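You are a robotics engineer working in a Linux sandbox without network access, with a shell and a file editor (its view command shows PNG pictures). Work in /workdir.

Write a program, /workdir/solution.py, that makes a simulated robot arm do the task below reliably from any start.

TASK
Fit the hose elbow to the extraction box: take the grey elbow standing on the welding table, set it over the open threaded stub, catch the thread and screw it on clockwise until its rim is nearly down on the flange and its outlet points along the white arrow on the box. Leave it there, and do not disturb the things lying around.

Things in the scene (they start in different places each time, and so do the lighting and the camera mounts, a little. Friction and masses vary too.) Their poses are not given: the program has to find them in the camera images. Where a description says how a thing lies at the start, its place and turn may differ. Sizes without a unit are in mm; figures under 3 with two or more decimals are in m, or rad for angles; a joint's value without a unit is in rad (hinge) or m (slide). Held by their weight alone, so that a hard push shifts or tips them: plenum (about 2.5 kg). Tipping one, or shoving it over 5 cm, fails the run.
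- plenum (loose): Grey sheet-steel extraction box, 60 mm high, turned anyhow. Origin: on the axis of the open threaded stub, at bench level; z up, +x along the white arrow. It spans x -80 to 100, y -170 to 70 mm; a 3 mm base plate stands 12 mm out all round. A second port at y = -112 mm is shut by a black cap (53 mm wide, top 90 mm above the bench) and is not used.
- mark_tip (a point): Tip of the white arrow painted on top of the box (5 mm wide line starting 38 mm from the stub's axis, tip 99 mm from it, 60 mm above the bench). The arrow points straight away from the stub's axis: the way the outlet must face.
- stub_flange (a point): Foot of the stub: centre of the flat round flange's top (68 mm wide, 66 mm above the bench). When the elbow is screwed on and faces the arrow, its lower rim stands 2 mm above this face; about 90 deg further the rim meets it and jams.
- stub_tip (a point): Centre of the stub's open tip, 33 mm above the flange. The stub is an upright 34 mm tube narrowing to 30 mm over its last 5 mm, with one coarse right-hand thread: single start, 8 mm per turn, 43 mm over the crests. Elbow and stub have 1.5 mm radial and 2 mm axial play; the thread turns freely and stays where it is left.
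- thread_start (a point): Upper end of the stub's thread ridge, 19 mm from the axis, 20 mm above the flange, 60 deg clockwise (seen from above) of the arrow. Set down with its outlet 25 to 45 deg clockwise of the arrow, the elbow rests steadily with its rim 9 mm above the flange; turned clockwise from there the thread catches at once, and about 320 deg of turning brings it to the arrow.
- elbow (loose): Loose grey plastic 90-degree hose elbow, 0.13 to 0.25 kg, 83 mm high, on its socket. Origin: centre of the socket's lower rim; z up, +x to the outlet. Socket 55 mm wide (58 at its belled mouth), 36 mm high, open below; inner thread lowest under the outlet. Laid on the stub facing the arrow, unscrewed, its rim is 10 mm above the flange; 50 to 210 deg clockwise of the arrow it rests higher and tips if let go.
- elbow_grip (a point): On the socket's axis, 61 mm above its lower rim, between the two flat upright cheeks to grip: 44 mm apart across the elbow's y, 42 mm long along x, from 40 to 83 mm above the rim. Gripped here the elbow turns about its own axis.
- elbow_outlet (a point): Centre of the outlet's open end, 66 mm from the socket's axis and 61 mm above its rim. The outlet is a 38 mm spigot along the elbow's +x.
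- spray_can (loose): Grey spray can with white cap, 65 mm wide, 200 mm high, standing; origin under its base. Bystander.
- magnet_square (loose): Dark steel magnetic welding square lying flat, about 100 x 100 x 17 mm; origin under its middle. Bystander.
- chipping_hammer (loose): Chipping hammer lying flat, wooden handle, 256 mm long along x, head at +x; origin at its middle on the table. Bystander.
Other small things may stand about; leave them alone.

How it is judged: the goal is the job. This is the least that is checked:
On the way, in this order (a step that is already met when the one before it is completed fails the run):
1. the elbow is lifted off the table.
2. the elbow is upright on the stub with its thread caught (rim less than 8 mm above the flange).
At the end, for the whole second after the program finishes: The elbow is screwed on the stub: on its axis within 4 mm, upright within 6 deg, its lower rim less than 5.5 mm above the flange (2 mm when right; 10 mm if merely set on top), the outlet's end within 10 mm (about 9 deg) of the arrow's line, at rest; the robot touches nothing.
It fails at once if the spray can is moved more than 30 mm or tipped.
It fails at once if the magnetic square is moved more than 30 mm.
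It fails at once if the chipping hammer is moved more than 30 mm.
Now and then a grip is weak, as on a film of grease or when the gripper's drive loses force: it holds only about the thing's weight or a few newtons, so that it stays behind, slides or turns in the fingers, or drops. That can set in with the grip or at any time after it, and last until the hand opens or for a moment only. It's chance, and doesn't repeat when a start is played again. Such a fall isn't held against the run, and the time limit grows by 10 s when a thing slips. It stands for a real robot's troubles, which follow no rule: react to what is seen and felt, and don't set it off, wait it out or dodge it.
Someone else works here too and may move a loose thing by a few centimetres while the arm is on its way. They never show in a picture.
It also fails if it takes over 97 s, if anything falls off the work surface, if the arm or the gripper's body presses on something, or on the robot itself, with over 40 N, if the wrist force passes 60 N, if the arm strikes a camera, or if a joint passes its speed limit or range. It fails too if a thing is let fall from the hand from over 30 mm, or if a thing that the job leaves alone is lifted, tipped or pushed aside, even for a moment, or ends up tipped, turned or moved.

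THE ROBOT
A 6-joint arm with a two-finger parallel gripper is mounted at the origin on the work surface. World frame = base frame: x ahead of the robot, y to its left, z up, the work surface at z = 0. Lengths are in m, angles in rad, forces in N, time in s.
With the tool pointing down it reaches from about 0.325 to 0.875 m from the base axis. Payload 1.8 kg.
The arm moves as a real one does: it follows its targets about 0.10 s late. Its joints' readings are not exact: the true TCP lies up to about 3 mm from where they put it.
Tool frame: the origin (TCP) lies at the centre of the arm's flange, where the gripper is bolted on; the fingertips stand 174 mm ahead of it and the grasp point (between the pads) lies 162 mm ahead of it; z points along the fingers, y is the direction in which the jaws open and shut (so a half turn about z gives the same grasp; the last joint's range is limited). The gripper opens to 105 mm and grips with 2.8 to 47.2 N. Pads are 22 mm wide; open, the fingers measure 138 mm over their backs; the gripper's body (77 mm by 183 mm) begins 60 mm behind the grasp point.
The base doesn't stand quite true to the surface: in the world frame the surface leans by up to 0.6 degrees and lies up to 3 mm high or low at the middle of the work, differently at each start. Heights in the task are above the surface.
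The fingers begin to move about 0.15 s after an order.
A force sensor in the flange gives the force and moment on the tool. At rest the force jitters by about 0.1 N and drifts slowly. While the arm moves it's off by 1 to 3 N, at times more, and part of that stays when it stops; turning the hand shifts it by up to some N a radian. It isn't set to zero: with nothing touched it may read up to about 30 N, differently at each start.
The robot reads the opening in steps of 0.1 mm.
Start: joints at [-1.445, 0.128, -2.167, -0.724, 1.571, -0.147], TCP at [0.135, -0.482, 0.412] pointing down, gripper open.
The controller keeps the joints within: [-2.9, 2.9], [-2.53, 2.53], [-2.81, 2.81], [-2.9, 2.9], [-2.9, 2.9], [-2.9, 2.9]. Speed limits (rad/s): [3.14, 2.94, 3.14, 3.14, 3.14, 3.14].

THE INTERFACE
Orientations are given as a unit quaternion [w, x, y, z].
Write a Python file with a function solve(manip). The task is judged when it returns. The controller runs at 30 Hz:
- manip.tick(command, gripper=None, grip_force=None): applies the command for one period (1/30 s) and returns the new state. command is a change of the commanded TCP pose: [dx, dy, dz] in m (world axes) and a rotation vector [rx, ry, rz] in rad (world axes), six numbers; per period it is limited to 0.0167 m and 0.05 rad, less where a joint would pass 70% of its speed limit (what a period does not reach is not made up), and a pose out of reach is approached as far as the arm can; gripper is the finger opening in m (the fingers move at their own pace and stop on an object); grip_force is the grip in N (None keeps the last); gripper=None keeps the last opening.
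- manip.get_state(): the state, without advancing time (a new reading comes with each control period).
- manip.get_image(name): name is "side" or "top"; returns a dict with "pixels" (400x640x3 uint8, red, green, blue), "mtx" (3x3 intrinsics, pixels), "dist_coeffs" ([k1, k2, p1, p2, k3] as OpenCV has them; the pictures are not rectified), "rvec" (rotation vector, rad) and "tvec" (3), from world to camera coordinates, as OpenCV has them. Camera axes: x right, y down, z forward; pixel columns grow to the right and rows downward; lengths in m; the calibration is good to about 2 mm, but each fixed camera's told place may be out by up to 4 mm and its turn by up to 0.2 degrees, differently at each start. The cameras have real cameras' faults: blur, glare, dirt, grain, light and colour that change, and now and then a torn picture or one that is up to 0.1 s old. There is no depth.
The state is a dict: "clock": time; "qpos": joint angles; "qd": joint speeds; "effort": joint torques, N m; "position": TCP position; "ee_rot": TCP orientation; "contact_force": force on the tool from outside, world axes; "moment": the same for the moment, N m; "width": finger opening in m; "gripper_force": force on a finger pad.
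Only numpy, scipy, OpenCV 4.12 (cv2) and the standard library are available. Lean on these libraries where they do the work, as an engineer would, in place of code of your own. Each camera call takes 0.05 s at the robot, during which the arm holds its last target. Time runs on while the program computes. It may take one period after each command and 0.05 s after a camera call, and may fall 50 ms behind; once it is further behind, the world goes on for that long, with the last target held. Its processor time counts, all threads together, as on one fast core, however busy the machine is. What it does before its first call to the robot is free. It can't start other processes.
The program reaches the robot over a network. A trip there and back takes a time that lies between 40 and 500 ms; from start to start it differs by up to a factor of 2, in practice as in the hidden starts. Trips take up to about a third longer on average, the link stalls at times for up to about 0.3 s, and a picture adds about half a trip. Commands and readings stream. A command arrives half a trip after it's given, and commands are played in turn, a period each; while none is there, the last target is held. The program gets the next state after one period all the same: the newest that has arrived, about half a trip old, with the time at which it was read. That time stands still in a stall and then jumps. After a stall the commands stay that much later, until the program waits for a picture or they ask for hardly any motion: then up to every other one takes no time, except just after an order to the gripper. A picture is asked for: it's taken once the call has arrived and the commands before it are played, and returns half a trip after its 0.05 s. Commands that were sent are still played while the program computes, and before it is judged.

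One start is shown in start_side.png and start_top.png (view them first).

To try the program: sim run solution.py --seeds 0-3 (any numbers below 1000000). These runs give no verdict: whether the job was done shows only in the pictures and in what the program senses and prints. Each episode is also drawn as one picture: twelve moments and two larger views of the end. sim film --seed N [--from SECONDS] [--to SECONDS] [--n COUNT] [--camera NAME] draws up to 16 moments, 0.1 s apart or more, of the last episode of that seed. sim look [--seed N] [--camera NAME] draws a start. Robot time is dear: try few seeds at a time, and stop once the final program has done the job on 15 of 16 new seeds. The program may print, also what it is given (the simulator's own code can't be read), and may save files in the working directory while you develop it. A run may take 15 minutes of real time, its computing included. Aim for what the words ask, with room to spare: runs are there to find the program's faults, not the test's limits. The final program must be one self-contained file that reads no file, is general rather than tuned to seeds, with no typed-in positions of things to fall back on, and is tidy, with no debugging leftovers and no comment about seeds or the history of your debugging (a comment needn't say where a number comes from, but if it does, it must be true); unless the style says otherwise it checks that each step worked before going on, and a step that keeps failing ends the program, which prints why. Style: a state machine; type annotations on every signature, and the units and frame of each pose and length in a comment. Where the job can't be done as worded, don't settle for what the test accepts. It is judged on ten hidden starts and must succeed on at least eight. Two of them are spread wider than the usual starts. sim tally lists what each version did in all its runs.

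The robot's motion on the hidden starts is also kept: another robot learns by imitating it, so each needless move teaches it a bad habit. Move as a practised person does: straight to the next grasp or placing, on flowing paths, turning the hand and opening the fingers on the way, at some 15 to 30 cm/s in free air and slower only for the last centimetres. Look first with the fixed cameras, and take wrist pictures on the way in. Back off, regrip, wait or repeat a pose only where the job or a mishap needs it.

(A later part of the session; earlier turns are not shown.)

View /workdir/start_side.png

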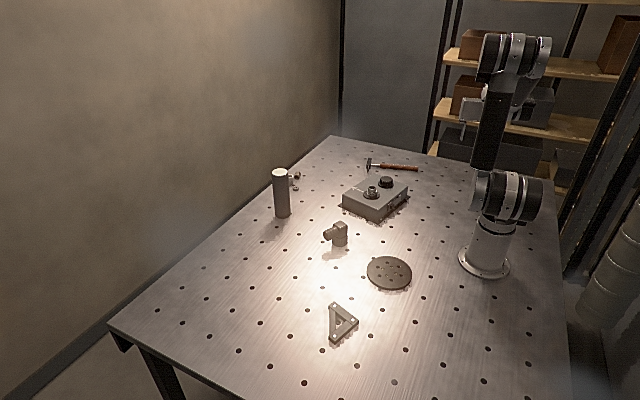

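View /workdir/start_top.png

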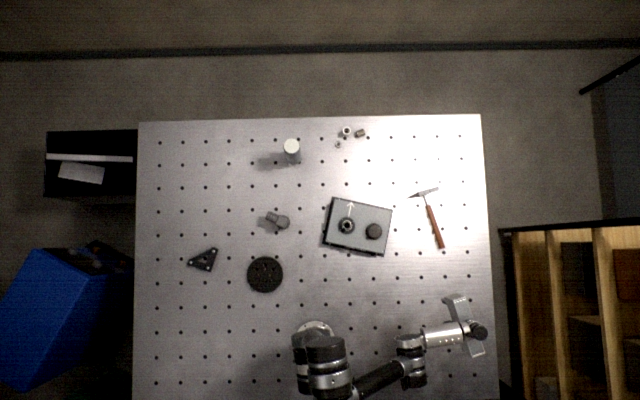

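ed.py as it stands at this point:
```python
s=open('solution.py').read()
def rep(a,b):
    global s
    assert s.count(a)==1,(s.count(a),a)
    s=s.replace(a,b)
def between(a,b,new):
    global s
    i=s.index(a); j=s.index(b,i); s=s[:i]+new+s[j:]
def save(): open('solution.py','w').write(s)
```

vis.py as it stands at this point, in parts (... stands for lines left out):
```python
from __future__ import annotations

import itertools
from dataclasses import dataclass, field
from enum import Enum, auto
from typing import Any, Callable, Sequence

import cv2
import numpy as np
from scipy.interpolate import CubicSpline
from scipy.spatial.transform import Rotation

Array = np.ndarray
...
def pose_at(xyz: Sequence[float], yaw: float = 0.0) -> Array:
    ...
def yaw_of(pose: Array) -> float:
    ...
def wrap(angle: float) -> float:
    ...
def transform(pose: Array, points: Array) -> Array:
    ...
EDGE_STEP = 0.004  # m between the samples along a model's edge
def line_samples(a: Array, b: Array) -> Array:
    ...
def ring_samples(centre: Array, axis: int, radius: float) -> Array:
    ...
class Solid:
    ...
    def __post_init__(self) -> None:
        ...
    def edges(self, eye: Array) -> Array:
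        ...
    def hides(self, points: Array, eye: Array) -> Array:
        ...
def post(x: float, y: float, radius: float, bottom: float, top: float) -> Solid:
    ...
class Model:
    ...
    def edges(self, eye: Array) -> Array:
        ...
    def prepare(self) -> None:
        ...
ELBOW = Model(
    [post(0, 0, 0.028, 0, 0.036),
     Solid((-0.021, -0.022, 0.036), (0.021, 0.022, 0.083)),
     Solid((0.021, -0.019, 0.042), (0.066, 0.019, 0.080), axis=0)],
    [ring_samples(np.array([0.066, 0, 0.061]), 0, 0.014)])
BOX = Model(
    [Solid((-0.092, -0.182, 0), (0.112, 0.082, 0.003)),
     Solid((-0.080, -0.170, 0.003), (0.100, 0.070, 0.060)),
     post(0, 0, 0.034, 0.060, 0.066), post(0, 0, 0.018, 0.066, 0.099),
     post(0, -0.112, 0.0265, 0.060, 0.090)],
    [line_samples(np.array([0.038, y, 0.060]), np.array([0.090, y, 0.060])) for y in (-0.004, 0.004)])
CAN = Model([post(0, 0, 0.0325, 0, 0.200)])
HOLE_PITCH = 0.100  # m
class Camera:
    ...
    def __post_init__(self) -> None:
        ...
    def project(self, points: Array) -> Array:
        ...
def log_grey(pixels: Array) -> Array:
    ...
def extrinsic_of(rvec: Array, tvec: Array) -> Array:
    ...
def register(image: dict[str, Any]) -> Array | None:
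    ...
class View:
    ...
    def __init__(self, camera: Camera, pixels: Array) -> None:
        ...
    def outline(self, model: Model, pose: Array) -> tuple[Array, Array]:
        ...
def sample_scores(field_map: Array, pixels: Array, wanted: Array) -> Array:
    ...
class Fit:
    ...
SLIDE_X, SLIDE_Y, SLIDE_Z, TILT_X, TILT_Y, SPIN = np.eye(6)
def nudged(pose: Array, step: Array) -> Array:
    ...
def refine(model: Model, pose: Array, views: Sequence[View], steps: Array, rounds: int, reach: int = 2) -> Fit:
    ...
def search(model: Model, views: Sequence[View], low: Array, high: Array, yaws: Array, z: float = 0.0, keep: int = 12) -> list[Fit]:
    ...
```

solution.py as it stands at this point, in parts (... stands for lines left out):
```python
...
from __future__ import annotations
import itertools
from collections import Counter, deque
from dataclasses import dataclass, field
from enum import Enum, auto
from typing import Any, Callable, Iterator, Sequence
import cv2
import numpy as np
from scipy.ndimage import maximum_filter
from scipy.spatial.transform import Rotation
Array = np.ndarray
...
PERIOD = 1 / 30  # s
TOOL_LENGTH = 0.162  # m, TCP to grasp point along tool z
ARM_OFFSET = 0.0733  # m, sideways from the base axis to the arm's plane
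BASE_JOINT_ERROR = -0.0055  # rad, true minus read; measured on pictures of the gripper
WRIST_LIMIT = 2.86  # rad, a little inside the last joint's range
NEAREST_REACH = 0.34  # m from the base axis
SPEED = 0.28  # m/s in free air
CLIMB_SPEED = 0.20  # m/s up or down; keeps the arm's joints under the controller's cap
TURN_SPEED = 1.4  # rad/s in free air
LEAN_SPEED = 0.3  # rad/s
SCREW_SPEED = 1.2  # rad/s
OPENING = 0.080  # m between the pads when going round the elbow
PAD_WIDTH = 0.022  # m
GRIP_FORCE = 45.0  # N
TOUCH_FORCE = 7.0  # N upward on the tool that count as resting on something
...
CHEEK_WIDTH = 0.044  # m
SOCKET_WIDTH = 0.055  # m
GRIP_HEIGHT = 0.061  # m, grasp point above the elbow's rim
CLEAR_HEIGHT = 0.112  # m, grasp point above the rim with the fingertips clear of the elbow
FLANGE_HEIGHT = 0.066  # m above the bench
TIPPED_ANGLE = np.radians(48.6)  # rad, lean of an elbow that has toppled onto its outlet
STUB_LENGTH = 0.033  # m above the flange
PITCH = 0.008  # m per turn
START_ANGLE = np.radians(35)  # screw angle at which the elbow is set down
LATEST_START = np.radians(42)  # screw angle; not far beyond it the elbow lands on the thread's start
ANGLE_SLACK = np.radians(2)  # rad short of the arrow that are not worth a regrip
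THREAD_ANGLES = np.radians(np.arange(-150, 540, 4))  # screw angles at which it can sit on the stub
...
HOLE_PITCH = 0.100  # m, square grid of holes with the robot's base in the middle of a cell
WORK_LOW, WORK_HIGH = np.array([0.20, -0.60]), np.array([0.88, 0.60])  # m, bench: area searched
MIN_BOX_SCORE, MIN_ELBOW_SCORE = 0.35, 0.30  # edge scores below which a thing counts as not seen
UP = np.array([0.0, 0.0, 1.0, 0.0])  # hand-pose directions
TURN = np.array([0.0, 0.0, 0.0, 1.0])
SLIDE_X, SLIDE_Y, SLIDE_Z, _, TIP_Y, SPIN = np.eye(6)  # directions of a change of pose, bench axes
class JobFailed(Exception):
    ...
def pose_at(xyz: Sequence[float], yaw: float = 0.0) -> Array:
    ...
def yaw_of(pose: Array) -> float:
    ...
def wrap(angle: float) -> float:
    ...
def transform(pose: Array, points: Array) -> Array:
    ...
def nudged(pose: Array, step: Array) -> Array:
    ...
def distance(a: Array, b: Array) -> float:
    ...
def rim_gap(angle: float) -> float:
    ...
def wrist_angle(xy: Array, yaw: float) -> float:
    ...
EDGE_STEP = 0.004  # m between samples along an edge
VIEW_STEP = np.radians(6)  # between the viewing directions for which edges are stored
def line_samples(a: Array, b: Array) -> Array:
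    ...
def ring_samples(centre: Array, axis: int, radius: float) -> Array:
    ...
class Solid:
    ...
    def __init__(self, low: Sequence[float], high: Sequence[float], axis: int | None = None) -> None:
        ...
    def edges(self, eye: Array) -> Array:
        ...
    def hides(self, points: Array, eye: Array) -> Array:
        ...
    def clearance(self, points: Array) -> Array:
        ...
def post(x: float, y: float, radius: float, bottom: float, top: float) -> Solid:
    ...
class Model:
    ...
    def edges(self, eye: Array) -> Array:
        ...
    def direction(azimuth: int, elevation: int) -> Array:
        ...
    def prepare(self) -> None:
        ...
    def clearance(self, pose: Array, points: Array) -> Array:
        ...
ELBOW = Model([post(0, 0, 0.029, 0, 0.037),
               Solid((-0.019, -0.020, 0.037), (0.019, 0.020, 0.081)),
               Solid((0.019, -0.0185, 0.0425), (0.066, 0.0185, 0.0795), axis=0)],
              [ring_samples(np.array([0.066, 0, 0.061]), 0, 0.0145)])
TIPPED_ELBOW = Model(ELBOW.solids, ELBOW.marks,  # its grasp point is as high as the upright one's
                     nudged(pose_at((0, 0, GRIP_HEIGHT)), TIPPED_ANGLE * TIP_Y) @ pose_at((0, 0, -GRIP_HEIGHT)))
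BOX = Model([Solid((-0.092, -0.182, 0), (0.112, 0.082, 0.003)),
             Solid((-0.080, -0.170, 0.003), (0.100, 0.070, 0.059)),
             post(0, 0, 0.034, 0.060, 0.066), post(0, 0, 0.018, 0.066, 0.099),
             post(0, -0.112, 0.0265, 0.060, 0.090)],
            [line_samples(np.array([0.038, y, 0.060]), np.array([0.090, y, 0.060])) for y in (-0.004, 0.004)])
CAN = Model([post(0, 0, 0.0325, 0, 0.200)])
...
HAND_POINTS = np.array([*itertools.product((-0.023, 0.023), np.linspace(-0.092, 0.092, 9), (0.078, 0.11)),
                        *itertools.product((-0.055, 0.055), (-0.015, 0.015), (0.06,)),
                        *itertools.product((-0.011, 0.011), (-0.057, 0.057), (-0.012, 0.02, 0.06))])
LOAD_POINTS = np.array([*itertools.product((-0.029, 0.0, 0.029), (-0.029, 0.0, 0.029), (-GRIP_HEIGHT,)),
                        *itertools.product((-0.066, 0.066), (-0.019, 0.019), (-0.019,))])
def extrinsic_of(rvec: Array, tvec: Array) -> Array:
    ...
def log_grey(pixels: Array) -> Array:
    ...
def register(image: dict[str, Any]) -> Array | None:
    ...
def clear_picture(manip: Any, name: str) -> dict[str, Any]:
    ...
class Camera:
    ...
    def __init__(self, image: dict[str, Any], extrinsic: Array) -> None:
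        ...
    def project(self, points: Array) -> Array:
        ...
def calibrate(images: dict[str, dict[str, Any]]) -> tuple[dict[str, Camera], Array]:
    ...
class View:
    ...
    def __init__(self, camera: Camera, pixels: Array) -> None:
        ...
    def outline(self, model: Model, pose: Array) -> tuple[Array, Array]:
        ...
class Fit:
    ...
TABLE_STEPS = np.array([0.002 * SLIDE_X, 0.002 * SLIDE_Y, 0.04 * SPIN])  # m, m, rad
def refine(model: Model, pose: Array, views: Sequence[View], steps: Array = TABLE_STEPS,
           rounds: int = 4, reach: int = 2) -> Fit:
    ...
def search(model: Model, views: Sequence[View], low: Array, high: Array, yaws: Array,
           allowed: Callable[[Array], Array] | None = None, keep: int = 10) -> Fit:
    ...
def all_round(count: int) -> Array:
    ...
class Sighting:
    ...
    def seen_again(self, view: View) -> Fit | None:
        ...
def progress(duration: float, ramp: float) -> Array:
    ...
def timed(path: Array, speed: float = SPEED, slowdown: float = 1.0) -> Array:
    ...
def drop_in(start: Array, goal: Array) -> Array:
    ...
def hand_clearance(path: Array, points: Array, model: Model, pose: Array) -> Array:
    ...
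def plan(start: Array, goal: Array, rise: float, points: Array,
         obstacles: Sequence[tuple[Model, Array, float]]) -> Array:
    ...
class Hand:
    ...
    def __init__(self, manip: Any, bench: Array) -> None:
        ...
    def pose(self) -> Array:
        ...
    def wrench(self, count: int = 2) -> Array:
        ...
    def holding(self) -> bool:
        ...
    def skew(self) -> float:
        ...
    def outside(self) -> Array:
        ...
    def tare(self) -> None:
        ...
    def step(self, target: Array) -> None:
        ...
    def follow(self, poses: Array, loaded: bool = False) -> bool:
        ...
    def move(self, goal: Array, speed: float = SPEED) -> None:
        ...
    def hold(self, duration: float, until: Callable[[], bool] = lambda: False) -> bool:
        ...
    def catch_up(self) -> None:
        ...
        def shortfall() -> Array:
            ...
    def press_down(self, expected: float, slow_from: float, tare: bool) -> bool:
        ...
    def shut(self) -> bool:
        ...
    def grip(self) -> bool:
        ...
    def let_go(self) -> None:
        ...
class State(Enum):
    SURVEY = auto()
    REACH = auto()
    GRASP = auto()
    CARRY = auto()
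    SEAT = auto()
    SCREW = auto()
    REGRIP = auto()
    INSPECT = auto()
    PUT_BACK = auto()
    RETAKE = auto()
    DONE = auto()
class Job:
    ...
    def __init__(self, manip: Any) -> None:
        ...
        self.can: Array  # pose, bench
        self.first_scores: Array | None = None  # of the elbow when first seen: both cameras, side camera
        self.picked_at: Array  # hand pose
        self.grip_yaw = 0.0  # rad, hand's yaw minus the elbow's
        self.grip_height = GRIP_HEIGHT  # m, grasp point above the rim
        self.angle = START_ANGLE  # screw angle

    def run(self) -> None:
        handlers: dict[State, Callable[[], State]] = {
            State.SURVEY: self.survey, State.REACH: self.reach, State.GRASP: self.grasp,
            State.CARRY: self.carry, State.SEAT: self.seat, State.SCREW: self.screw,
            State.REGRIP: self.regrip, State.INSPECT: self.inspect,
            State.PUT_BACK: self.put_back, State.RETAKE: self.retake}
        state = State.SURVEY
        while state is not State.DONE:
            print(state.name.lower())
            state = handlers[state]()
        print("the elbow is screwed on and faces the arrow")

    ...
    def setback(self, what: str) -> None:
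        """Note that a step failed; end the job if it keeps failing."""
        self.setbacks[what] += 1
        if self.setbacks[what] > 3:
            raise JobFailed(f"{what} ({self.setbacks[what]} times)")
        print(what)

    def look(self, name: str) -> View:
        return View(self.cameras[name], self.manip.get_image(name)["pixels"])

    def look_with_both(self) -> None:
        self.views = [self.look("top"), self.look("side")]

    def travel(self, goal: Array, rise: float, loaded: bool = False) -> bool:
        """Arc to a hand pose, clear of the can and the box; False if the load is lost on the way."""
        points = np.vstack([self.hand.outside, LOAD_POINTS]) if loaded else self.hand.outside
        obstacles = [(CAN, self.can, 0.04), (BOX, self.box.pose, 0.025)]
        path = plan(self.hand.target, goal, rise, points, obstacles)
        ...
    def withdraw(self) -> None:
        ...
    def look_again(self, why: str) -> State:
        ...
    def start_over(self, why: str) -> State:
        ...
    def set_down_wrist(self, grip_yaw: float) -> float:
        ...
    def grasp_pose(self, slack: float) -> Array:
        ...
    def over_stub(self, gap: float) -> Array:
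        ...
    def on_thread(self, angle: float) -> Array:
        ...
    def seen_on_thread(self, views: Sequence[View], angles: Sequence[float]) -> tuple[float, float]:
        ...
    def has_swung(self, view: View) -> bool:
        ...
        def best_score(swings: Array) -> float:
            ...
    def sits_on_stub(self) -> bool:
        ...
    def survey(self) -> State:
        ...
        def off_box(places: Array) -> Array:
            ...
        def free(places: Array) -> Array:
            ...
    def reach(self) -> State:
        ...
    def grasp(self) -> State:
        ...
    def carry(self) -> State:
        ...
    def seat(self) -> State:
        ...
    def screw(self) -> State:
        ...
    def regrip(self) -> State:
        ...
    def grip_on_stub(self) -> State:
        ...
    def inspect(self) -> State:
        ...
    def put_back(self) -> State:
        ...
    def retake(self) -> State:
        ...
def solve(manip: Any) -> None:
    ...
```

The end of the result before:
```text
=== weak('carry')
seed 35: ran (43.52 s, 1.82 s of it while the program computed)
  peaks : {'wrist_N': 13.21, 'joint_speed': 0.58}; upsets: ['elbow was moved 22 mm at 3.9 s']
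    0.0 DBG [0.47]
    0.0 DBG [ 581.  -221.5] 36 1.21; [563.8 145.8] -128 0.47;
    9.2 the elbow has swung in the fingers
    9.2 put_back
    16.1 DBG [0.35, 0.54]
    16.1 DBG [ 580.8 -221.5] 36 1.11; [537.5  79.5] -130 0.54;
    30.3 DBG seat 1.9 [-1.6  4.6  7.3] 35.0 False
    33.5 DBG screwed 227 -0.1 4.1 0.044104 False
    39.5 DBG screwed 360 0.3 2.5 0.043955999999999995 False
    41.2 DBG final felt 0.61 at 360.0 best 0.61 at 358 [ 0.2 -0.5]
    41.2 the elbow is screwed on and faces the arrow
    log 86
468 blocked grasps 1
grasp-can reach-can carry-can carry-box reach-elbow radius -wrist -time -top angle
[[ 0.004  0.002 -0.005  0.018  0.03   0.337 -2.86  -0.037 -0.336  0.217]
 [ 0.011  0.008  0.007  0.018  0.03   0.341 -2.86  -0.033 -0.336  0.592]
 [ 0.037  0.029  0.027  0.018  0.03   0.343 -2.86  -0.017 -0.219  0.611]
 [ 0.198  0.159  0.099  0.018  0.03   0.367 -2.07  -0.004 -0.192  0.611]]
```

```bash
cd /workdir; cp solution.py solution_dbg.py; sed -i '/print("DBG/d' solution.py; python3 -m pyflakes solution.py 2>&1 | head; awk 'length>118{print FILENAME": "FNR": "length}' solution.py; sed -n '1,62p;395,2000p' solution.py
```

```text
solution.py:17:1: 'typing.Iterator' imported but unused
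solution.py: 547: 119
"""Screw the hose elbow onto the extraction box's stub, outlet along the arrow.

Units are m, rad, N and s unless a comment says otherwise. Frames:
  world  the robot's base frame, used only for what the robot and the cameras report;
  bench  the world frame levelled to the table top (z = 0 on it), used for everything else;
  model  a thing's own frame, as the task defines it.
A pose is a 4x4 matrix from a model frame to the bench frame. A hand pose is [x, y, z, yaw]: the
grasp point (m, bench) of the downward-pointing tool and its x axis's heading (rad, not wrapped).
A screw angle is how far (rad) the outlet has turned clockwise from the arrow: 2 pi when done.
"""
from __future__ import annotations

import itertools
from collections import Counter, deque
from dataclasses import dataclass, field
from enum import Enum, auto
from typing import Any, Callable, Iterator, Sequence

import cv2
import numpy as np
from scipy.ndimage import maximum_filter
from scipy.spatial.transform import Rotation

Array = np.ndarray

# Robot
PERIOD = 1 / 30  # s
TOOL_LENGTH = 0.162  # m, TCP to grasp point along tool z
ARM_OFFSET = 0.0733  # m, sideways from the base axis to the arm's plane
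BASE_JOINT_ERROR = -0.0055  # rad, true minus read; measured on pictures of the gripper
WRIST_LIMIT = 2.86  # rad, a little inside the last joint's range
NEAREST_REACH = 0.34  # m from the base axis
SPEED = 0.28  # m/s in free air
CLIMB_SPEED = 0.20  # m/s up or down; keeps the arm's joints under the controller's cap
TURN_SPEED = 1.4  # rad/s in free air
LEAN_SPEED = 0.3  # rad/s
SCREW_SPEED = 1.2  # rad/s
OPENING = 0.080  # m between the pads when going round the elbow
PAD_WIDTH = 0.022  # m
GRIP_FORCE = 45.0  # N
TOUCH_FORCE = 7.0  # N upward on the tool that count as resting on something

# Parts
CHEEK_WIDTH = 0.044  # m
SOCKET_WIDTH = 0.055  # m
GRIP_HEIGHT = 0.061  # m, grasp point above the elbow's rim
CLEAR_HEIGHT = 0.112  # m, grasp point above the rim with the fingertips clear of the elbow
FLANGE_HEIGHT = 0.066  # m above the bench
TIPPED_ANGLE = np.radians(48.6)  # rad, lean of an elbow that has toppled onto its outlet
STUB_LENGTH = 0.033  # m above the flange
PITCH = 0.008  # m per turn
START_ANGLE = np.radians(35)  # screw angle at which the elbow is set down
LATEST_START = np.radians(42)  # screw angle; not far beyond it the elbow lands on the thread's start
ANGLE_SLACK = np.radians(2)  # rad short of the arrow that are not worth a regrip
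THREAD_ANGLES = np.radians(np.arange(-150, 540, 4))  # screw angles at which it can sit on the stub

# Table
HOLE_PITCH = 0.100  # m, square grid of holes with the robot's base in the middle of a cell
WORK_LOW, WORK_HIGH = np.array([0.20, -0.60]), np.array([0.88, 0.60])  # m, bench: area searched

MIN_BOX_SCORE, MIN_ELBOW_SCORE = 0.35, 0.30  # edge scores below which a thing counts as not seen

    """
    cell, tile = 0.007, 50  # m between places; places along the side of a tile that shares one outline
    places = np.stack(np.meshgrid(np.arange(low[0], high[0], cell), np.arange(low[1], high[1], cell), 0.0,
                                  indexing="ij"), axis=-1)[:, :, 0]
    scores = np.zeros((len(yaws), *places.shape[:2]), np.float32)
    for view in views:
        soft = cv2.GaussianBlur(view.field, (0, 0), 0.9)
        for i, j in itertools.product(range(0, places.shape[0], tile), range(0, places.shape[1], tile)):
            block = places[i:i + tile, j:j + tile]
            centre = block.mean(axis=(0, 1))
            shifts = ((block - centre).reshape(-1, 3) @ view.camera.projection[:, :3].T).astype(np.float32)
            for k, yaw in enumerate(yaws):
                points, wanted = view.outline(model, pose_at(centre, yaw))
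                thin = max(1, len(points) // 50)
                rays = transform(view.camera.projection, points[::thin]).astype(np.float32)
                u, v, w = (shifts[:, n, None] + rays[:, n] for n in range(3))
                met = cv2.remap(soft, u / w, v / w, cv2.INTER_NEAREST).reshape(*block.shape[:2], -1)
                scores[k, i:i + tile, j:j + tile] += met @ (thin * wanted[::thin].ravel())
    if allowed is not None:
        scores[:, ~allowed(places)] = -1.0
    peaks = np.argwhere(scores == maximum_filter(scores, (1, 3, 3)))
    peaks = peaks[np.argsort(-scores[tuple(peaks.T)])[:keep]]
    fits = [refine(model, pose_at(places[i, j], yaws[k]), views, 1.5 * TABLE_STEPS, 2) for k, i, j in peaks]
    return refine(model, max(fits, key=lambda fit: fit.score).pose, views)


def all_round(count: int) -> Array:
    """Evenly spaced yaws (rad) over a full turn."""
    return np.linspace(0, 2 * np.pi, count, endpoint=False)


@dataclass
class Sighting:
    """A thing's pose (bench) from both cameras, and the side camera's own fit for later comparison."""
    model: Model
    pose: Array
    side: Fit

    def seen_again(self, view: View) -> Fit | None:
        """The side camera's fit in a new view, within some cm of the last; None if it is not there."""
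        here = refine(self.model, self.side.pose, [view])
        if here.score > 0.85 * self.side.score and distance(here.pose, self.side.pose) < 0.003:
            return here
        xy = self.side.pose[:2, 3]
        found = search(self.model, [view], xy - 0.07, xy + 0.07,
                       yaw_of(self.side.pose) + np.radians([-24, -16, -8, 0, 8, 16, 24]), keep=6)
        found = max(here, found, key=lambda fit: fit.score)
        if abs(wrap(yaw_of(found.pose) - yaw_of(self.side.pose))) < np.radians(15):  # within one view's scatter
            found = refine(self.model, pose_at(found.pose[:3, 3], yaw_of(self.side.pose)), [view], TABLE_STEPS[:2])
        return found if found.score > 0.6 * self.side.score else None


# -------------------------------------------------------------------------------------- motion

def progress(duration: float, ramp: float) -> Array:
    """Share of a move done after each period: smooth ramps (s) round a steady speed."""
    time = np.arange(0.5, np.ceil(duration / PERIOD)) * PERIOD
    speed = np.sin(np.pi / 2 * np.minimum(np.minimum(time, time[::-1]) / ramp, 1.0)) ** 2
    return np.cumsum(speed) / speed.sum()


def timed(path: Array, speed: float = SPEED, slowdown: float = 1.0) -> Array:
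    """Hand poses, one per period, along a path of hand poses: within a speed (m/s), then slowed down."""
    steps = np.diff(path, axis=0)
    times = np.max([np.linalg.norm(steps[:, :3], axis=1) / speed, np.abs(steps[:, 2]) / CLIMB_SPEED,
                    np.abs(steps[:, 3]) / TURN_SPEED], axis=0) * slowdown
    times = np.append(0.0, np.cumsum(times + 1e-6))
    ramp = min(0.45, 0.2 + times[-1])  # s
    at = times[-1] * progress(max(times[-1], ramp) + ramp, ramp)
    return np.column_stack([np.interp(at, times, column) for column in path.T])


def drop_in(start: Array, goal: Array) -> Array:
    """Path between two hand poses that shifts and turns early and ends straight down."""
    s = np.linspace(0, 1, 41)[:, None]
    early = np.sin(np.pi / 2 * np.minimum(s / 0.3, 1.0))
    return start + (goal - start) * np.hstack([early, early, s, early])


def hand_clearance(path: Array, points: Array, model: Model, pose: Array) -> Array:
    """Gap (m) at each hand pose between points carried by the hand and a thing at a pose (bench)."""
    c, s = np.cos(path[:, 3:]), np.sin(path[:, 3:])
    x, y, z = points.T
    placed = np.stack([c * x - s * y, s * x + c * y, z + 0 * c], axis=-1) + path[:, None, :3]
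    return model.clearance(pose, placed).min(axis=1)


def plan(start: Array, goal: Array, rise: float, points: Array,
         obstacles: Sequence[tuple[Model, Array, float]]) -> Array:
    """The shortest of a family of arcs between two hand poses that keeps clear of things.

    The arc leaves straight up if `rise` (m) is positive. Obstacles are (model, pose, margin in m).
    """
    s = np.linspace(0, 1, 41)[:, None]
    blend = np.hstack([(1 - s) ** 3, 3 * s * (1 - s) ** 2, 3 * s * s * (1 - s), s ** 3])
    chord = goal - start
    sideways = np.array([-chord[1], chord[0], 0, 0]) / max(np.hypot(chord[0], chord[1]), 0.01)
    best, least = start[None], np.inf
    options = sorted(itertools.product((0, -0.06, 0.06, -0.14, 0.14), (0, 0.04, 0.10, 0.20)),
                     key=lambda option: np.hypot(*option))
    for swing, lift in options:
        first = start + (rise + lift) * UP if rise > 0 else start + chord / 3 + swing * sideways + lift * UP
        second = goal - chord * [0.3, 0.3, 0, 0.15] + swing * sideways + (0.03 + lift) * UP
        path = blend @ np.array([start, first, second, goal])
        cost = np.maximum(NEAREST_REACH - np.hypot(path[:, 0], path[:, 1]), 0).sum()
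        for model, pose, margin in obstacles:
            gaps = hand_clearance(path, points, model, pose)
            cost += (np.maximum(min(margin, gaps[0], gaps[-1]) - 0.002 - gaps, 0)).sum()
        if cost < least:
            best, least = path, cost
        if cost == 0:
            break
    return best


class Hand:
    """The robot, commanded and read in hand poses (m and rad, bench)."""

    def __init__(self, manip: Any, bench: Array) -> None:
        self.manip = manip
        self.bench = pose_at((0, 0, 0), -BASE_JOINT_ERROR) @ bench  # bench to world as the arm reads it (m)
        self.state = manip.get_state()
        self.readings = deque([np.zeros(6)], maxlen=8)  # force (N) and moment (N m), world axes
        self.zero = np.zeros(6)
        self.opening: float | None = None  # m
        self.lean, self.wanted_lean = 0.0, 0.0  # rad, of the tool's top towards its +x, about the grasp point
        self.slipped = False  # whether the pads' force has sagged since they last shut
        self.target = self.pose
        self.tcp = self.state["position"]  # m, world, as commanded
        self.rotation = Rotation.from_euler("xz", [np.pi, self.target[3]])  # world, as commanded

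    @property
    def pose(self) -> Array:
        """The hand pose as last read."""
        joints = self.state["qpos"]
        tool_z = Rotation.from_quat(self.state["ee_rot"], scalar_first=True).apply([0, 0, 1])
        point = transform(np.linalg.inv(self.bench), self.state["position"] + TOOL_LENGTH * tool_z)
        return np.append(point, joints[0] - joints[5])

    def wrench(self, count: int = 2) -> Array:
        """Force (N) and moment about the TCP (N m) since the tare, world axes, over `count` readings."""
        return np.mean(list(self.readings)[-count:], axis=0) - self.zero

    @property
    def holding(self) -> bool:
        """Whether the pads are shut on something as wide as the elbow's cheeks."""
        return CHEEK_WIDTH - 0.003 < self.state["width"] < SOCKET_WIDTH - 0.001

    @property
    def skew(self) -> float:
        """Size of the angle (rad) between the shut pads and the cheeks, from the extra opening."""
        angles = np.radians(np.arange(25))
        return float(np.interp(self.state["width"], CHEEK_WIDTH / np.cos(angles) + PAD_WIDTH * np.tan(angles), angles))

    @property
    def outside(self) -> Array:
        """Points on the gripper at the wanted lean (m, from the grasp point, upright hand axes)."""
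        return Rotation.from_euler("y", self.wanted_lean).apply(HAND_POINTS)

    def tare(self) -> None:
        """Take the latest readings as no load."""
        self.zero = np.mean(self.readings, axis=0)

    def step(self, target: Array) -> None:
        """Command a hand pose for one period; the lean moves towards the wanted one meanwhile."""
        self.lean = np.clip(self.wanted_lean, self.lean - LEAN_SPEED * PERIOD, self.lean + LEAN_SPEED * PERIOD)
        rotation = (Rotation.from_matrix(self.bench[:3, :3])
                    * Rotation.from_euler("xyz", [np.pi, self.lean, target[3]]))
        tcp = transform(self.bench, target[:3]) - rotation.apply([0, 0, TOOL_LENGTH])
        command = np.append(tcp - self.tcp, (rotation * self.rotation.inv()).as_rotvec())
        self.state = self.manip.tick(command, gripper=self.opening, grip_force=GRIP_FORCE)
        self.target, self.tcp, self.rotation = target, tcp, rotation
        self.slipped |= self.state["gripper_force"] < 0.65 * GRIP_FORCE
        self.readings.append(np.append(self.state["contact_force"], self.state["moment"]))

    def follow(self, poses: Array, loaded: bool = False) -> bool:
        """Play hand poses, one per period; if `loaded`, brake and return False once the load is gone."""
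        for pose in poses:
            stride = pose - self.target
            if loaded and not self.holding:
                for share in np.linspace(0.9, 0.0, 8):
                    self.step(self.target + share * stride)
                return False
            self.step(pose)
        while self.lean != self.wanted_lean:
            self.step(self.target)
        return True

    def move(self, goal: Array, speed: float = SPEED) -> None:
        """Go straight to a hand pose at up to a speed (m/s)."""
        self.follow(timed(np.array([self.target, goal]), speed))

    def hold(self, duration: float, until: Callable[[], bool] = lambda: False) -> bool:
        """Stay put for at most a duration (s); True as soon as the condition is met."""
        for _ in range(round(duration / PERIOD)):
            self.step(self.target)
            if until():
                return True
        return False

    def catch_up(self) -> None:
        """With the arm at rest, make up any part of past commands that the controller cut short."""

        def shortfall() -> Array:
            """Commanded minus read TCP pose (m and rad, world axes)."""
            state = self.manip.get_state()
            read = Rotation.from_quat(state["ee_rot"], scalar_first=True)
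            return np.append(self.tcp - state["position"], (self.rotation * read.inv()).as_rotvec())

        if np.linalg.norm(shortfall()[:3]) > 0.008 or np.linalg.norm(shortfall()[3:]) > 0.015:
            self.hold(0.8)
            for command in np.outer(np.diff(progress(0.6, 0.3), prepend=0.0), shortfall()):
                self.manip.tick(command, gripper=self.opening, grip_force=GRIP_FORCE)
            self.hold(0.5)

    def press_down(self, expected: float, slow_from: float, tare: bool) -> bool:
        """Lower the held elbow until it meets resistance; False if there is none or it is lost.

        Both heights are of the grasp point (m, bench); it gives up 6 mm below `expected`.
        """
        speed = 0.0  # m/s
        for count in itertools.count():
            if tare and count < 10:  # the first readings are still from free air
                self.tare()
            if not self.holding or self.wrench()[2] > TOUCH_FORCE:
                break
            z = self.target[2]
            if z < expected - 0.006:
                return self.hold(0.6, lambda: self.wrench()[2] > TOUCH_FORCE)
            wanted = np.interp(z, [expected, expected + 0.004, slow_from, slow_from + 0.008],
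                               [0.005, 0.012, 0.012, 0.035])
< truncated lines 296-412 >
... 0), -0.19 / np.hypot(x, y))
        place = transform(aside, np.array([x, y, max(z + 0.04, 0.225)]))
        self.travel(np.append(place, yaw + yaw_of(aside)), rise=0.10)
        self.look_with_both()

    def look_again(self, why: str) -> State:
        self.setback(why)
        self.look_with_both()
        return State.SURVEY

    def start_over(self, why: str) -> State:
        self.setback(why)
        self.withdraw()
        return State.SURVEY

    def set_down_wrist(self, grip_yaw: float) -> float:
        """Wrist angle (rad) for setting the elbow down; beyond the limit if another start angle must do."""
        wrist = wrist_angle(self.box.pose[:2, 3], yaw_of(self.box.pose) - START_ANGLE + grip_yaw)
        lowest = -WRIST_LIMIT - (LATEST_START - START_ANGLE)
        return (wrist - lowest) % (2 * np.pi) + lowest

    def grasp_pose(self, slack: float) -> Array:
        """Hand pose on the elbow's cheeks, the way round that needs the fewest regrips and least turning.

        The jaws may be askew by `slack` (rad) if the wrist cannot reach further. Sets the hand's lean too.
        """
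        tipped = self.elbow.model is TIPPED_ELBOW
        limit = WRIST_LIMIT - 0.3 if tipped else WRIST_LIMIT + slack  # rad; leaning also turns the wrist
        xy, now = self.elbow.pose[:2, 3], wrist_angle(self.hand.target, self.hand.target[3])
        options = []
        for grip_yaw in (0.0, np.pi):
            pick = wrap(wrist_angle(xy, yaw_of(self.elbow.pose) + grip_yaw))
            put = self.set_down_wrist(grip_yaw)
            regrips = np.ceil((put + 2 * np.pi - START_ANGLE - WRIST_LIMIT - ANGLE_SLACK) / np.pi)
            cost = 100 * (abs(pick) > limit) + 10 * regrips + abs(pick - now) + abs(put - pick)
            options.append((cost, np.clip(pick, -WRIST_LIMIT, WRIST_LIMIT), grip_yaw))
        _, pick, self.grip_yaw = min(options)
        self.hand.wanted_lean = tipped * TIPPED_ANGLE * np.cos(self.grip_yaw)
        return np.array([*xy, self.elbow.pose[2, 3] + GRIP_HEIGHT, wrist_angle(xy, 0.0) - pick])

    def over_stub(self, gap: float) -> Array:
        """Hand pose with the held rim a gap (m) above the flange; sets the screw angle that it gives."""
        wrist = self.set_down_wrist(self.grip_yaw)
        reachable = float(np.clip(wrist, -WRIST_LIMIT, WRIST_LIMIT))
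        self.angle = START_ANGLE + reachable - wrist
        xy = self.box.pose[:2, 3]
        return np.array([*xy, FLANGE_HEIGHT + gap + self.grip_height, wrist_angle(xy, 0.0) - reachable])

    def on_thread(self, angle: float) -> Array:
        """The elbow's pose (bench) on the stub at a screw angle."""
        return self.box.pose @ pose_at((0, 0, FLANGE_HEIGHT + rim_gap(angle)), -angle)

    def seen_on_thread(self, views: Sequence[View], angles: Sequence[float]) -> tuple[float, float]:
        """The elbow's best score on the stub among some screw angles, and the angle that has it."""
        play = 0.0007 * np.array([SLIDE_X, SLIDE_Y])  # m
        return max((refine(ELBOW, self.on_thread(angle), views, play, 1).score, angle) for angle in angles)

    def has_swung(self, view: View) -> bool:
        """Whether the held elbow clearly looks swung outlet down between the pads rather than upright."""
        grasp = pose_at(self.hand.target[:3], self.hand.target[3] - self.grip_yaw)
        play = 0.001 * np.array([SLIDE_X, SLIDE_Z])  # m

        def best_score(swings: Array) -> float:
            """Among swings (rad) and slides (m) between the pads."""
            poses = [grasp @ nudged(np.eye(4), swing * TIP_Y) @ pose_at((0, 0, -self.grip_height - slide))
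                     for swing in swings for slide in (0, 0.006, 0.012, 0.018)]
            return max(refine(ELBOW, pose, [view], play, 1).score for pose in poses)

        margin = 1.2 if self.hand.slipped else 1.4
        return best_score(np.radians([21, 28, 35, 42, 49])) > margin * best_score(np.radians([0, 7]))

    def sits_on_stub(self) -> bool:
        """Whether the latest pictures match an elbow on the stub clearly better than the first did."""
        score, angle = self.seen_on_thread(self.views, THREAD_ANGLES)
        bare, _ = self.seen_on_thread(self.first_views, [angle])
        return score > max(0.35, 0.6 * self.first_scores[0], 1.35 * bare)

    # ---- states

    def survey(self) -> State:
        """Find the box, the can and the elbow in the latest pair of pictures."""
        views, side = self.views, self.views[1:]
        box = search(BOX, views, WORK_LOW, WORK_HIGH, all_round(36))
        if box.score < MIN_BOX_SCORE:
            return self.look_again("the box is not in sight")
        first = self.first_scores is None
        if first or distance(box.pose, self.box.pose) > 0.002:  # the arm hides part of it later
            self.box = Sighting(BOX, box.pose, refine(BOX, box.pose, side))

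        def off_box(places: Array) -> Array:
            return BOX.clearance(box.pose, places) > 0.015

        def free(places: Array) -> Array:
            reachable = np.linalg.norm(places, axis=-1) > NEAREST_REACH - 0.02
            return reachable & off_box(places) & (CAN.clearance(self.can, places) > 0.025)

        self.can = search(CAN, views, WORK_LOW, WORK_HIGH + [0.1, 0], all_round(1), off_box).pose
        fits = [(model, search(model, views, WORK_LOW, WORK_HIGH, all_round(24), free, keep=20))
                for model in ([ELBOW] if first else [ELBOW, TIPPED_ELBOW])]
        model, elbow = max(fits, key=lambda pair: pair[1].score)
        from_side = refine(model, elbow.pose, side)
        scores = np.array([elbow.score, from_side.score])
        if elbow.score < MIN_ELBOW_SCORE or not (first or all(scores > 0.72 * self.first_scores)):
            if not first and self.sits_on_stub():
                return State.INSPECT
            return self.look_again("the elbow is not in sight in a pose that can be gripped")
        if first:
            self.first_scores = scores
        self.elbow = Sighting(model, elbow.pose, from_side)
        return State.REACH

    def reach(self) -> State:
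        """Bring the open hand over the elbow, and see that the elbow is still there."""
        self.hand.opening, elbow = OPENING, self.elbow
        self.travel(self.grasp_pose(0.0) + (CLEAR_HEIGHT + 0.010 - GRIP_HEIGHT) * UP, rise=0.0)
        seen = elbow.seen_again(self.look("side")) or elbow.seen_again(self.look("side"))
        if seen is None:
            return self.start_over("the elbow is not where it was")
        self.hand.catch_up()
        if distance(seen.pose, elbow.side.pose) > 0.006:  # less than this is the fit's own scatter
            self.elbow = Sighting(elbow.model, seen.pose @ np.linalg.inv(elbow.side.pose) @ elbow.pose, seen)
        return State.GRASP

    def grasp(self) -> State:
        """Come down round the cheeks and grip them."""
        hand, goal = self.hand, self.grasp_pose(np.radians(4))
        if hand_clearance(goal[None], hand.outside, CAN, self.can)[0] < -0.003:
            raise JobFailed("the spray can stands in the way of the grasp")
        hand.follow(timed(drop_in(hand.target, goal), 0.16))
        if not hand.grip():
            return self.start_over("the fingers missed the cheeks")
        self.picked_at, self.grip_height = hand.target, hand.pose[2] - self.elbow.pose[2, 3]
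        return State.CARRY

    def carry(self) -> State:
        """Lift the elbow over the stub, and see that both are where they should be."""
        hand = self.hand
        hand.wanted_lean = 0.0
        if not self.travel(self.over_stub(STUB_LENGTH + 0.018), rise=0.14, loaded=True):
            return self.start_over("the elbow slipped from the fingers")
        hand.hold(0.15)
        side = self.look("side")
        hand.catch_up()
        while (seen := self.box.seen_again(side)) is None:
            self.setback("the box is not where it was")
            side = self.look("side")
        if distance(seen.pose, self.box.side.pose) > 0.006:  # one view is unsure of depth: ask the other
            pose = refine(BOX, seen.pose, [self.look("top"), side], reach=3).pose
            self.box = Sighting(BOX, pose if distance(pose, self.box.pose) > 0.007 else self.box.pose, seen)
        if self.has_swung(side):
            self.setback("the elbow has swung in the fingers")
            return State.PUT_BACK
        return State.SEAT

    def seat(self) -> State:
        """Lower the socket over the stub until the threads rest on each other."""
        hand = self.hand
        above = self.over_stub(STUB_LENGTH + 0.016)
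        if np.linalg.norm((above - hand.target)[:2]) > 0.002 or abs(above[3] - hand.target[3]) > 0.02:
            hand.move(above)
        flange = FLANGE_HEIGHT + self.grip_height  # m, grasp point's height with the rim on the flange
        seated, shifts = flange + rim_gap(self.angle), 0
        for attempt in range(8):
            met = hand.press_down(seated, flange + STUB_LENGTH + 0.008 * hand.slipped, tare=attempt == 0)
            if not hand.holding:
                return self.start_over("the elbow slipped from the fingers")
            if not met:  # lower than the thread allows: the pads are sliding down the cheeks
                self.setback("the grip is too weak to press with")
                hand.let_go()
                return self.grip_on_stub()
            if hand.pose[2] < seated + 0.008:  # the whole inner thread is past the tip
                return State.SCREW
            if hand.hold(0.7, lambda: hand.wrench()[2] < 5.0):  # the taper has led it in
                continue
            if shifts == (1 if hand.slipped else 3):
                break
            # It stands on the stub's tip, and touches on the side to which the stub lies.
            fx, fy, fz, mx, my, _ = hand.wrench(8)
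            depth = hand.pose[2] + TOOL_LENGTH - FLANGE_HEIGHT - STUB_LENGTH  # m, TCP to the tip
            touch = np.array([-depth * fx - my, mx - depth * fy]) / fz  # m from the tool's axis, bench
            shift, shifts = 0.0035 * touch / np.linalg.norm(touch), shifts + 1
            hand.move(np.array([*(hand.target[:2] + shift), hand.pose[2] + 0.003, hand.target[3]]))
            hand.hold(0.7, lambda: hand.wrench()[2] < 3.0)
        self.setback("the socket does not go over the stub")
        return State.PUT_BACK

    def screw(self) -> State:
        """Turn along the thread, pressing lightly, to the arrow or as far as the wrist goes."""
        hand = self.hand
        wrist = wrist_angle(hand.target, hand.target[3])
        turn = np.clip(2 * np.pi - self.angle, -WRIST_LIMIT - wrist, WRIST_LIMIT - wrist)
        for step in turn * np.diff(progress(abs(turn) / SCREW_SPEED + 0.4, 0.4), prepend=0.0):
            feed = np.clip(1 + np.sign(step) * (3.0 - hand.wrench()[2]) / 5.0, 0.0, 1.6)  # share of the pitch
            hand.step(hand.target - step * TURN - feed * PITCH * step / (2 * np.pi) * UP)
            self.angle += step
        if not hand.holding:
            return self.start_over("the elbow slipped from the fingers")
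        if abs(self.angle - 2 * np.pi) < ANGLE_SLACK:
            self.withdraw()
            return State.INSPECT
        return State.REGRIP

    def regrip(self) -> State:
        """Lift the fingers over the outlet, turn the hand back half a turn, and grip again."""
        hand = self.hand
        hand.let_go()
        share = progress(np.pi / TURN_SPEED + 0.55, 0.55)
        time = PERIOD * np.arange(1, len(share) + 1)
        hop = np.sin(np.pi / 2 * np.minimum(np.minimum(time, time[-1] - time) / 0.65, 1.0)) ** 2
        change = np.pi * np.sign(2 * np.pi - self.angle) * TURN
        change[2] = self.on_thread(self.angle)[2, 3] + self.grip_height - hand.target[2]
        hand.follow(hand.target + np.outer(share, change) + np.outer(hop, (CLEAR_HEIGHT - GRIP_HEIGHT) * UP))
        return self.grip_on_stub()

    def grip_on_stub(self) -> State:
        """Grip the elbow where it sits on the stub; the way the pads lie corrects the screw angle."""
        yaw = self.hand.target[3]
        if self.hand.grip():
            self.angle += yaw - self.hand.target[3]
            return State.SCREW
        return self.start_over("the fingers missed the cheeks")

    def inspect(self) -> State:
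        """See in the latest pictures that the elbow is down on the flange and faces the arrow."""
        xy, yaw = self.box.pose[:2, 3], yaw_of(self.box.pose)
        box = search(BOX, self.views, xy - 0.04, xy + 0.04, yaw + np.radians(np.arange(-48, 49, 8)), keep=4)
        self.box.pose = box.pose
        self.angle += wrap(yaw_of(box.pose) - yaw)  # the box may have turned under the held elbow
        felt, _ = self.seen_on_thread(self.views, self.angle + np.radians(np.arange(-4, 5, 2)))
        seen, angle = self.seen_on_thread(self.views, THREAD_ANGLES)
        if box.score < MIN_BOX_SCORE or seen < 0.6 * MIN_ELBOW_SCORE:
            return self.look_again("the elbow is not seen on the stub")
        if seen > 1.06 * felt:  # the wrist gives the angle more finely, unless the pictures disagree
            self.angle = angle
        if abs(self.angle - 2 * np.pi) < np.radians(4.5):
            return State.DONE
        self.setback("the elbow is not screwed to the arrow")
        return State.RETAKE

    def put_back(self) -> State:
        """Lift the elbow off the stub and set it down where it was picked up, to grip it afresh."""
        hand = self.hand
        hand.move(hand.target + max(self.over_stub(STUB_LENGTH + 0.018)[2] - hand.target[2], 0.0) * UP)
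        if self.travel(self.picked_at + 0.030 * UP, rise=0.04, loaded=True):
            hand.press_down(self.picked_at[2], self.picked_at[2] + 0.020, tare=True)
        self.withdraw()
        return State.SURVEY

    def retake(self) -> State:
        """Go back to the elbow on the stub, the way round that leaves the wrist most room."""
        hand, pose = self.hand, self.on_thread(self.angle)
        xy, to_go = pose[:2, 3], 2 * np.pi - self.angle
        wrists = [wrap(wrist_angle(xy, yaw_of(pose) + grip_yaw)) for grip_yaw in (0.0, np.pi)]
        wrist = min(wrists, key=lambda angle: 100 * (abs(angle) > WRIST_LIMIT) + abs(angle + to_go / 2))
        goal = np.array([*xy, pose[2, 3] + GRIP_HEIGHT, wrist_angle(xy, 0.0) - wrist])
        self.grip_height = GRIP_HEIGHT
        self.travel(goal + (CLEAR_HEIGHT - GRIP_HEIGHT) * UP, rise=0.0)
        hand.hold(0.4)
        hand.tare()
        for pose in timed(np.array([hand.target, goal]), 0.015):  # a fingertip may meet the outlet
            if hand.wrench()[2] > TOUCH_FORCE:
                return self.start_over("a finger landed on the elbow")
            hand.step(pose)
        return self.grip_on_stub()


def solve(manip: Any) -> None:
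    cv2.setNumThreads(1)
    for model in (ELBOW, TIPPED_ELBOW, BOX, CAN):
        model.prepare()
    try:
        Job(manip).run()
    except JobFailed as reason:
        print(f"stopped: {reason}")
```

```bash
cd /workdir; python3 - <<'E'
from ed import *
import ed
rep("Callable, Iterator, Sequence","Callable, Sequence")
rep('''        return float(np.interp(self.state["width"], CHEEK_WIDTH / np.cos(angles) + PAD_WIDTH * np.tan(angles), angles))''',
'''        openings = CHEEK_WIDTH / np.cos(angles) + PAD_WIDTH * np.tan(angles)  # m
        return float(np.interp(self.state["width"], openings, angles))''')
rep("= 0.35, 0.30  #","= 0.35, 0.20  #")
rep("seen < 0.6 * MIN_ELBOW_SCORE","seen < MIN_ELBOW_SCORE")
between("        if np.linalg.norm(shortfall()[:3])","    def press_down",'''        def small(position: float) -> bool:
            """Whether the shortfall is under `position` (m) and a degree."""
            return np.linalg.norm(shortfall()[:3]) < position and np.linalg.norm(shortfall()[3:]) < np.radians(1)

        if small(0.008) or self.hold(0.8, lambda: small(0.004)):  # the reading may date from before the stop
            return
        for command in np.outer(np.diff(progress(0.6, 0.3), prepend=0.0), shortfall()):
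            self.manip.tick(command, gripper=self.opening, grip_force=GRIP_FORCE)
        self.hold(0.5)

''')
rep("TIPPED_ANGLE = np.radians(48.6)  # rad, lean of an elbow that has toppled onto its outlet\n","")
rep("FLANGE_HEIGHT = 0.066","TIPPED_ANGLE = np.radians(48.6)  # rad, lean of an elbow that has toppled onto its outlet\nFLANGE_HEIGHT = 0.066")
rep("The shortest of a family of arcs","The least bowed of a family of arcs")
rep("for swing, lift in options:","for bow, lift in options:  # m sideways and m up")
ed.s=ed.s.replace("swing * sideways","bow * sideways")
rep("    def look(self, name: str) -> View:\n",'    def look(self, name: str) -> View:\n        """A fresh picture from one camera."""\n')
rep("    def look_with_both(self) -> None:\n",'    def look_with_both(self) -> None:\n        """Replace the latest pair of pictures."""\n')
rep("    def look_again(self, why: str) -> State:\n",'    def look_again(self, why: str) -> State:\n        """Count a setback and survey anew without moving."""\n')
rep("    def start_over(self, why: str) -> State:\n",'    def start_over(self, why: str) -> State:\n        """Count a setback, get the hand out of the way and survey anew."""\n')
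rep("    def run(self) -> None:\n",'    def run(self) -> None:\n        """Step through the states until the job is done; raises JobFailed otherwise."""\n')
rep("def solve(manip: Any) -> None:\n",'def solve(manip: Any) -> None:\n    """Do the job, or print why it could not be done."""\n')
rep("        def off_box(places: Array) -> Array:\n",'        def off_box(places: Array) -> Array:\n            """Which places (m, bench) are not under the box."""\n')
rep("        def free(places: Array) -> Array:\n",'        def free(places: Array) -> Array:\n            """Which places (m, bench) are in reach and not taken by the box or the can."""\n')
rep("np.hypot(x, y))\n        place = transform(aside, np.array([x, y, max(z + 0.04, 0.225)]))","np.hypot(x, y))  # 0.19 m clockwise round the base\n        place = transform(aside, np.array([x, y, max(z + 0.04, 0.225)]))  # m, bench")
rep('''        self.travel(self.grasp_pose(0.0) + (CLEAR_HEIGHT + 0.010 - GRIP_HEIGHT) * UP, rise=0.0)''','''        hover = self.grasp_pose(0.0) + (CLEAR_HEIGHT + 0.010 - GRIP_HEIGHT) * UP  # hand pose
        self.travel(hover, rise=0.0)''')
rep("        above = self.over_stub(STUB_LENGTH + 0.016)\n","        above = self.over_stub(STUB_LENGTH + 0.016)  # hand pose\n")
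rep("        seated, shifts = flange + rim_gap(self.angle), 0\n","        seated = flange + rim_gap(self.angle)  # m, the same with the elbow resting on the thread\n        shifts = 0\n")
rep("            shift, shifts = 0.0035 * touch / np.linalg.norm(touch), shifts + 1\n","            shift = 0.0035 * touch / np.linalg.norm(touch)  # m, bench\n            shifts += 1\n")
rep("wrist_angle(xy, 0.0) - wrist])\n","wrist_angle(xy, 0.0) - wrist])  # hand pose\n")
rep("        change = np.pi * np.sign(2 * np.pi - self.angle) * TURN\n","        change = np.pi * np.sign(2 * np.pi - self.angle) * TURN  # of the hand pose\n")
rep("        xy, yaw = self.box.pose[:2, 3], yaw_of(self.box.pose)\n","        xy, yaw = self.box.pose[:2, 3], yaw_of(self.box.pose)  # m and rad, bench\n")
rep('''        print("the elbow is screwed on and faces the arrow")''','''        print(f"the elbow is screwed on, {np.degrees(abs(self.angle - 2 * np.pi)):.1f} deg off the arrow")''')
save()
E
python3 -m pyflakes solution.py; grep -n -i -e seed -e dbg solution.py; wc -l solution.py
sim run solution.py --seeds 100-115 | grep -v printed | sed 's/(forces smoothed.*limit)//' | awk '/^    [a-z_]+$/{printf "%s ",$1;next}{print}'
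```

```text
1031 solution.py
seed 100: ran (26.37 s, 0.77 s of it while the program computed)
  peaks : {'wrist_N': 24.24, 'joint_speed': 0.45}
survey reach grasp carry seat screw regrip screw inspect     the elbow is screwed on, 0.3 deg off the arrow
seed 101: ran (22.54 s, 0.73 s of it while the program computed)
  peaks : {'wrist_N': 15.78, 'joint_speed': 0.38}
survey reach grasp carry seat screw inspect     the elbow is screwed on, 0.0 deg off the arrow
seed 102: ran (27.14 s, 0.72 s of it while the program computed)
  peaks : {'wrist_N': 23.11, 'joint_speed': 0.45}; upsets: ['elbow was moved 26 mm at 4.6 s']
survey reach grasp carry seat screw regrip screw inspect     the elbow is screwed on, 0.3 deg off the arrow
seed 103: ran (30.98 s, 0.69 s of it while the program computed)
  peaks : {'wrist_N': 20.93, 'joint_speed': 0.49}; upsets: ['elbow was moved 18 mm at 4.3 s']
survey reach grasp     the pads are askew
    the pads are askew
carry seat screw regrip screw inspect     the elbow is screwed on, 0.0 deg off the arrow
seed 104: ran (33.31 s, 1.57 s of it while the program computed)
  peaks : {'wrist_N': 15.14, 'joint_speed': 0.45}
survey reach grasp carry     the elbow slipped from the fingers
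survey reach grasp carry seat screw regrip screw inspect     the elbow is screwed on, 0.3 deg off the arrow
seed 105: ran (26.74 s, 0.71 s of it while the program computed)
  peaks : {'wrist_N': 22.72, 'joint_speed': 0.45}; upsets: ['elbow was moved 29 mm at 4.5 s']
survey reach grasp carry seat screw regrip screw inspect     the elbow is screwed on, 0.3 deg off the arrow
seed 106: ran (6.97 s, 0.7 s of it while the program computed)
  peaks : {'wrist_N': 1.77, 'joint_speed': 0.22}
survey reach grasp     stopped: the spray can stands in the way of the grasp
seed 107: ran (26.22 s, 0.71 s of it while the program computed)
  peaks : {'wrist_N': 16.97, 'joint_speed': 0.45}
survey reach grasp carry seat screw regrip screw inspect     the elbow is screwed on, 0.6 deg off the arrow
seed 108: ran (26.52 s, 0.76 s of it while the program computed)
  peaks : {'wrist_N': 14.63, 'joint_speed': 0.59}; upsets: ['elbow was moved 27 mm at 4.3 s']
survey reach grasp carry seat screw regrip screw inspect     the elbow is screwed on, 0.3 deg off the arrow
seed 109: ran (26.52 s, 0.71 s of it while the program computed)
  peaks : {'wrist_N': 19.74, 'joint_speed': 0.48}
survey reach grasp carry seat screw regrip screw inspect     the elbow is screwed on, 0.3 deg off the arrow
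seed 110: ran (27.39 s, 0.75 s of it while the program computed)
  peaks : {'wrist_N': 16.29, 'joint_speed': 0.45}
survey reach grasp carry seat screw regrip screw inspect     the elbow is screwed on, 0.6 deg off the arrow
seed 111: ran (47.31 s, 0.73 s of it while the program computed)
  peaks : {'wrist_N': 18.14, 'joint_speed': 0.45}
survey reach grasp carry seat screw regrip screw inspect     the elbow is not screwed to the arrow
retake     the pads are askew
screw inspect     the elbow is not screwed to the arrow
retake screw inspect     the elbow is screwed on, 0.0 deg off the arrow
seed 112: ran (31.23 s, 0.79 s of it while the program computed)
  peaks : {'wrist_N': 20.85, 'joint_speed': 0.45}
survey reach grasp carry seat screw regrip screw regrip screw inspect     the elbow is screwed on, 0.3 deg off the arrow
seed 113: ran (26.56 s, 0.76 s of it while the program computed)
  peaks : {'wrist_N': 16.28, 'joint_speed': 0.45}
survey reach grasp carry seat screw regrip screw inspect     the elbow is screwed on, 0.3 deg off the arrow
seed 114: ran (29.6 s, 0.76 s of it while the program computed)
  peaks : {'wrist_N': 15.44, 'joint_speed': 0.45}
survey reach grasp carry seat screw regrip screw inspect     the elbow is screwed on, 0.0 deg off the arrow
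seed 115: ran (27.22 s, 0.72 s of it while the program computed)
  peaks : {'wrist_N': 14.57, 'joint_speed': 0.45}
survey reach grasp carry seat screw regrip screw inspect     the elbow is screwed on, 0.3 deg off the arrow
seed 100 drawn, picture: /workdir/pics/film_152_100.png
seed 101 drawn, picture: /workdir/pics/film_152_101.png
seed 102 drawn, picture: /workdir/pics/film_152_102.png
seed 103 drawn, picture: /workdir/pics/film_152_103.png
seed 104 drawn, picture: /workdir/pics/film_152_104.png
seed 105 drawn, picture: /workdir/pics/film_152_105.png
seed 106 drawn, picture: /workdir/pics/film_152_106.png
seed 107 drawn, picture: /workdir/pics/film_152_107.png
seed 108 drawn, picture: /workdir/pics/film_152_108.png
seed 109 drawn, picture: /workdir/pics/film_152_109.png
seed 110 drawn, picture: /workdir/pics/film_152_110.png
seed 111 drawn, picture: /workdir/pics/film_152_111.png
seed 112 drawn, picture: /workdir/pics/film_152_112.png
seed 113 drawn, picture: /workdir/pics/film_152_113.png
seed 114 drawn, picture: /workdir/pics/film_152_114.png
seed 115 drawn, picture: /workdir/pics/film_152_115.png
16 run
```

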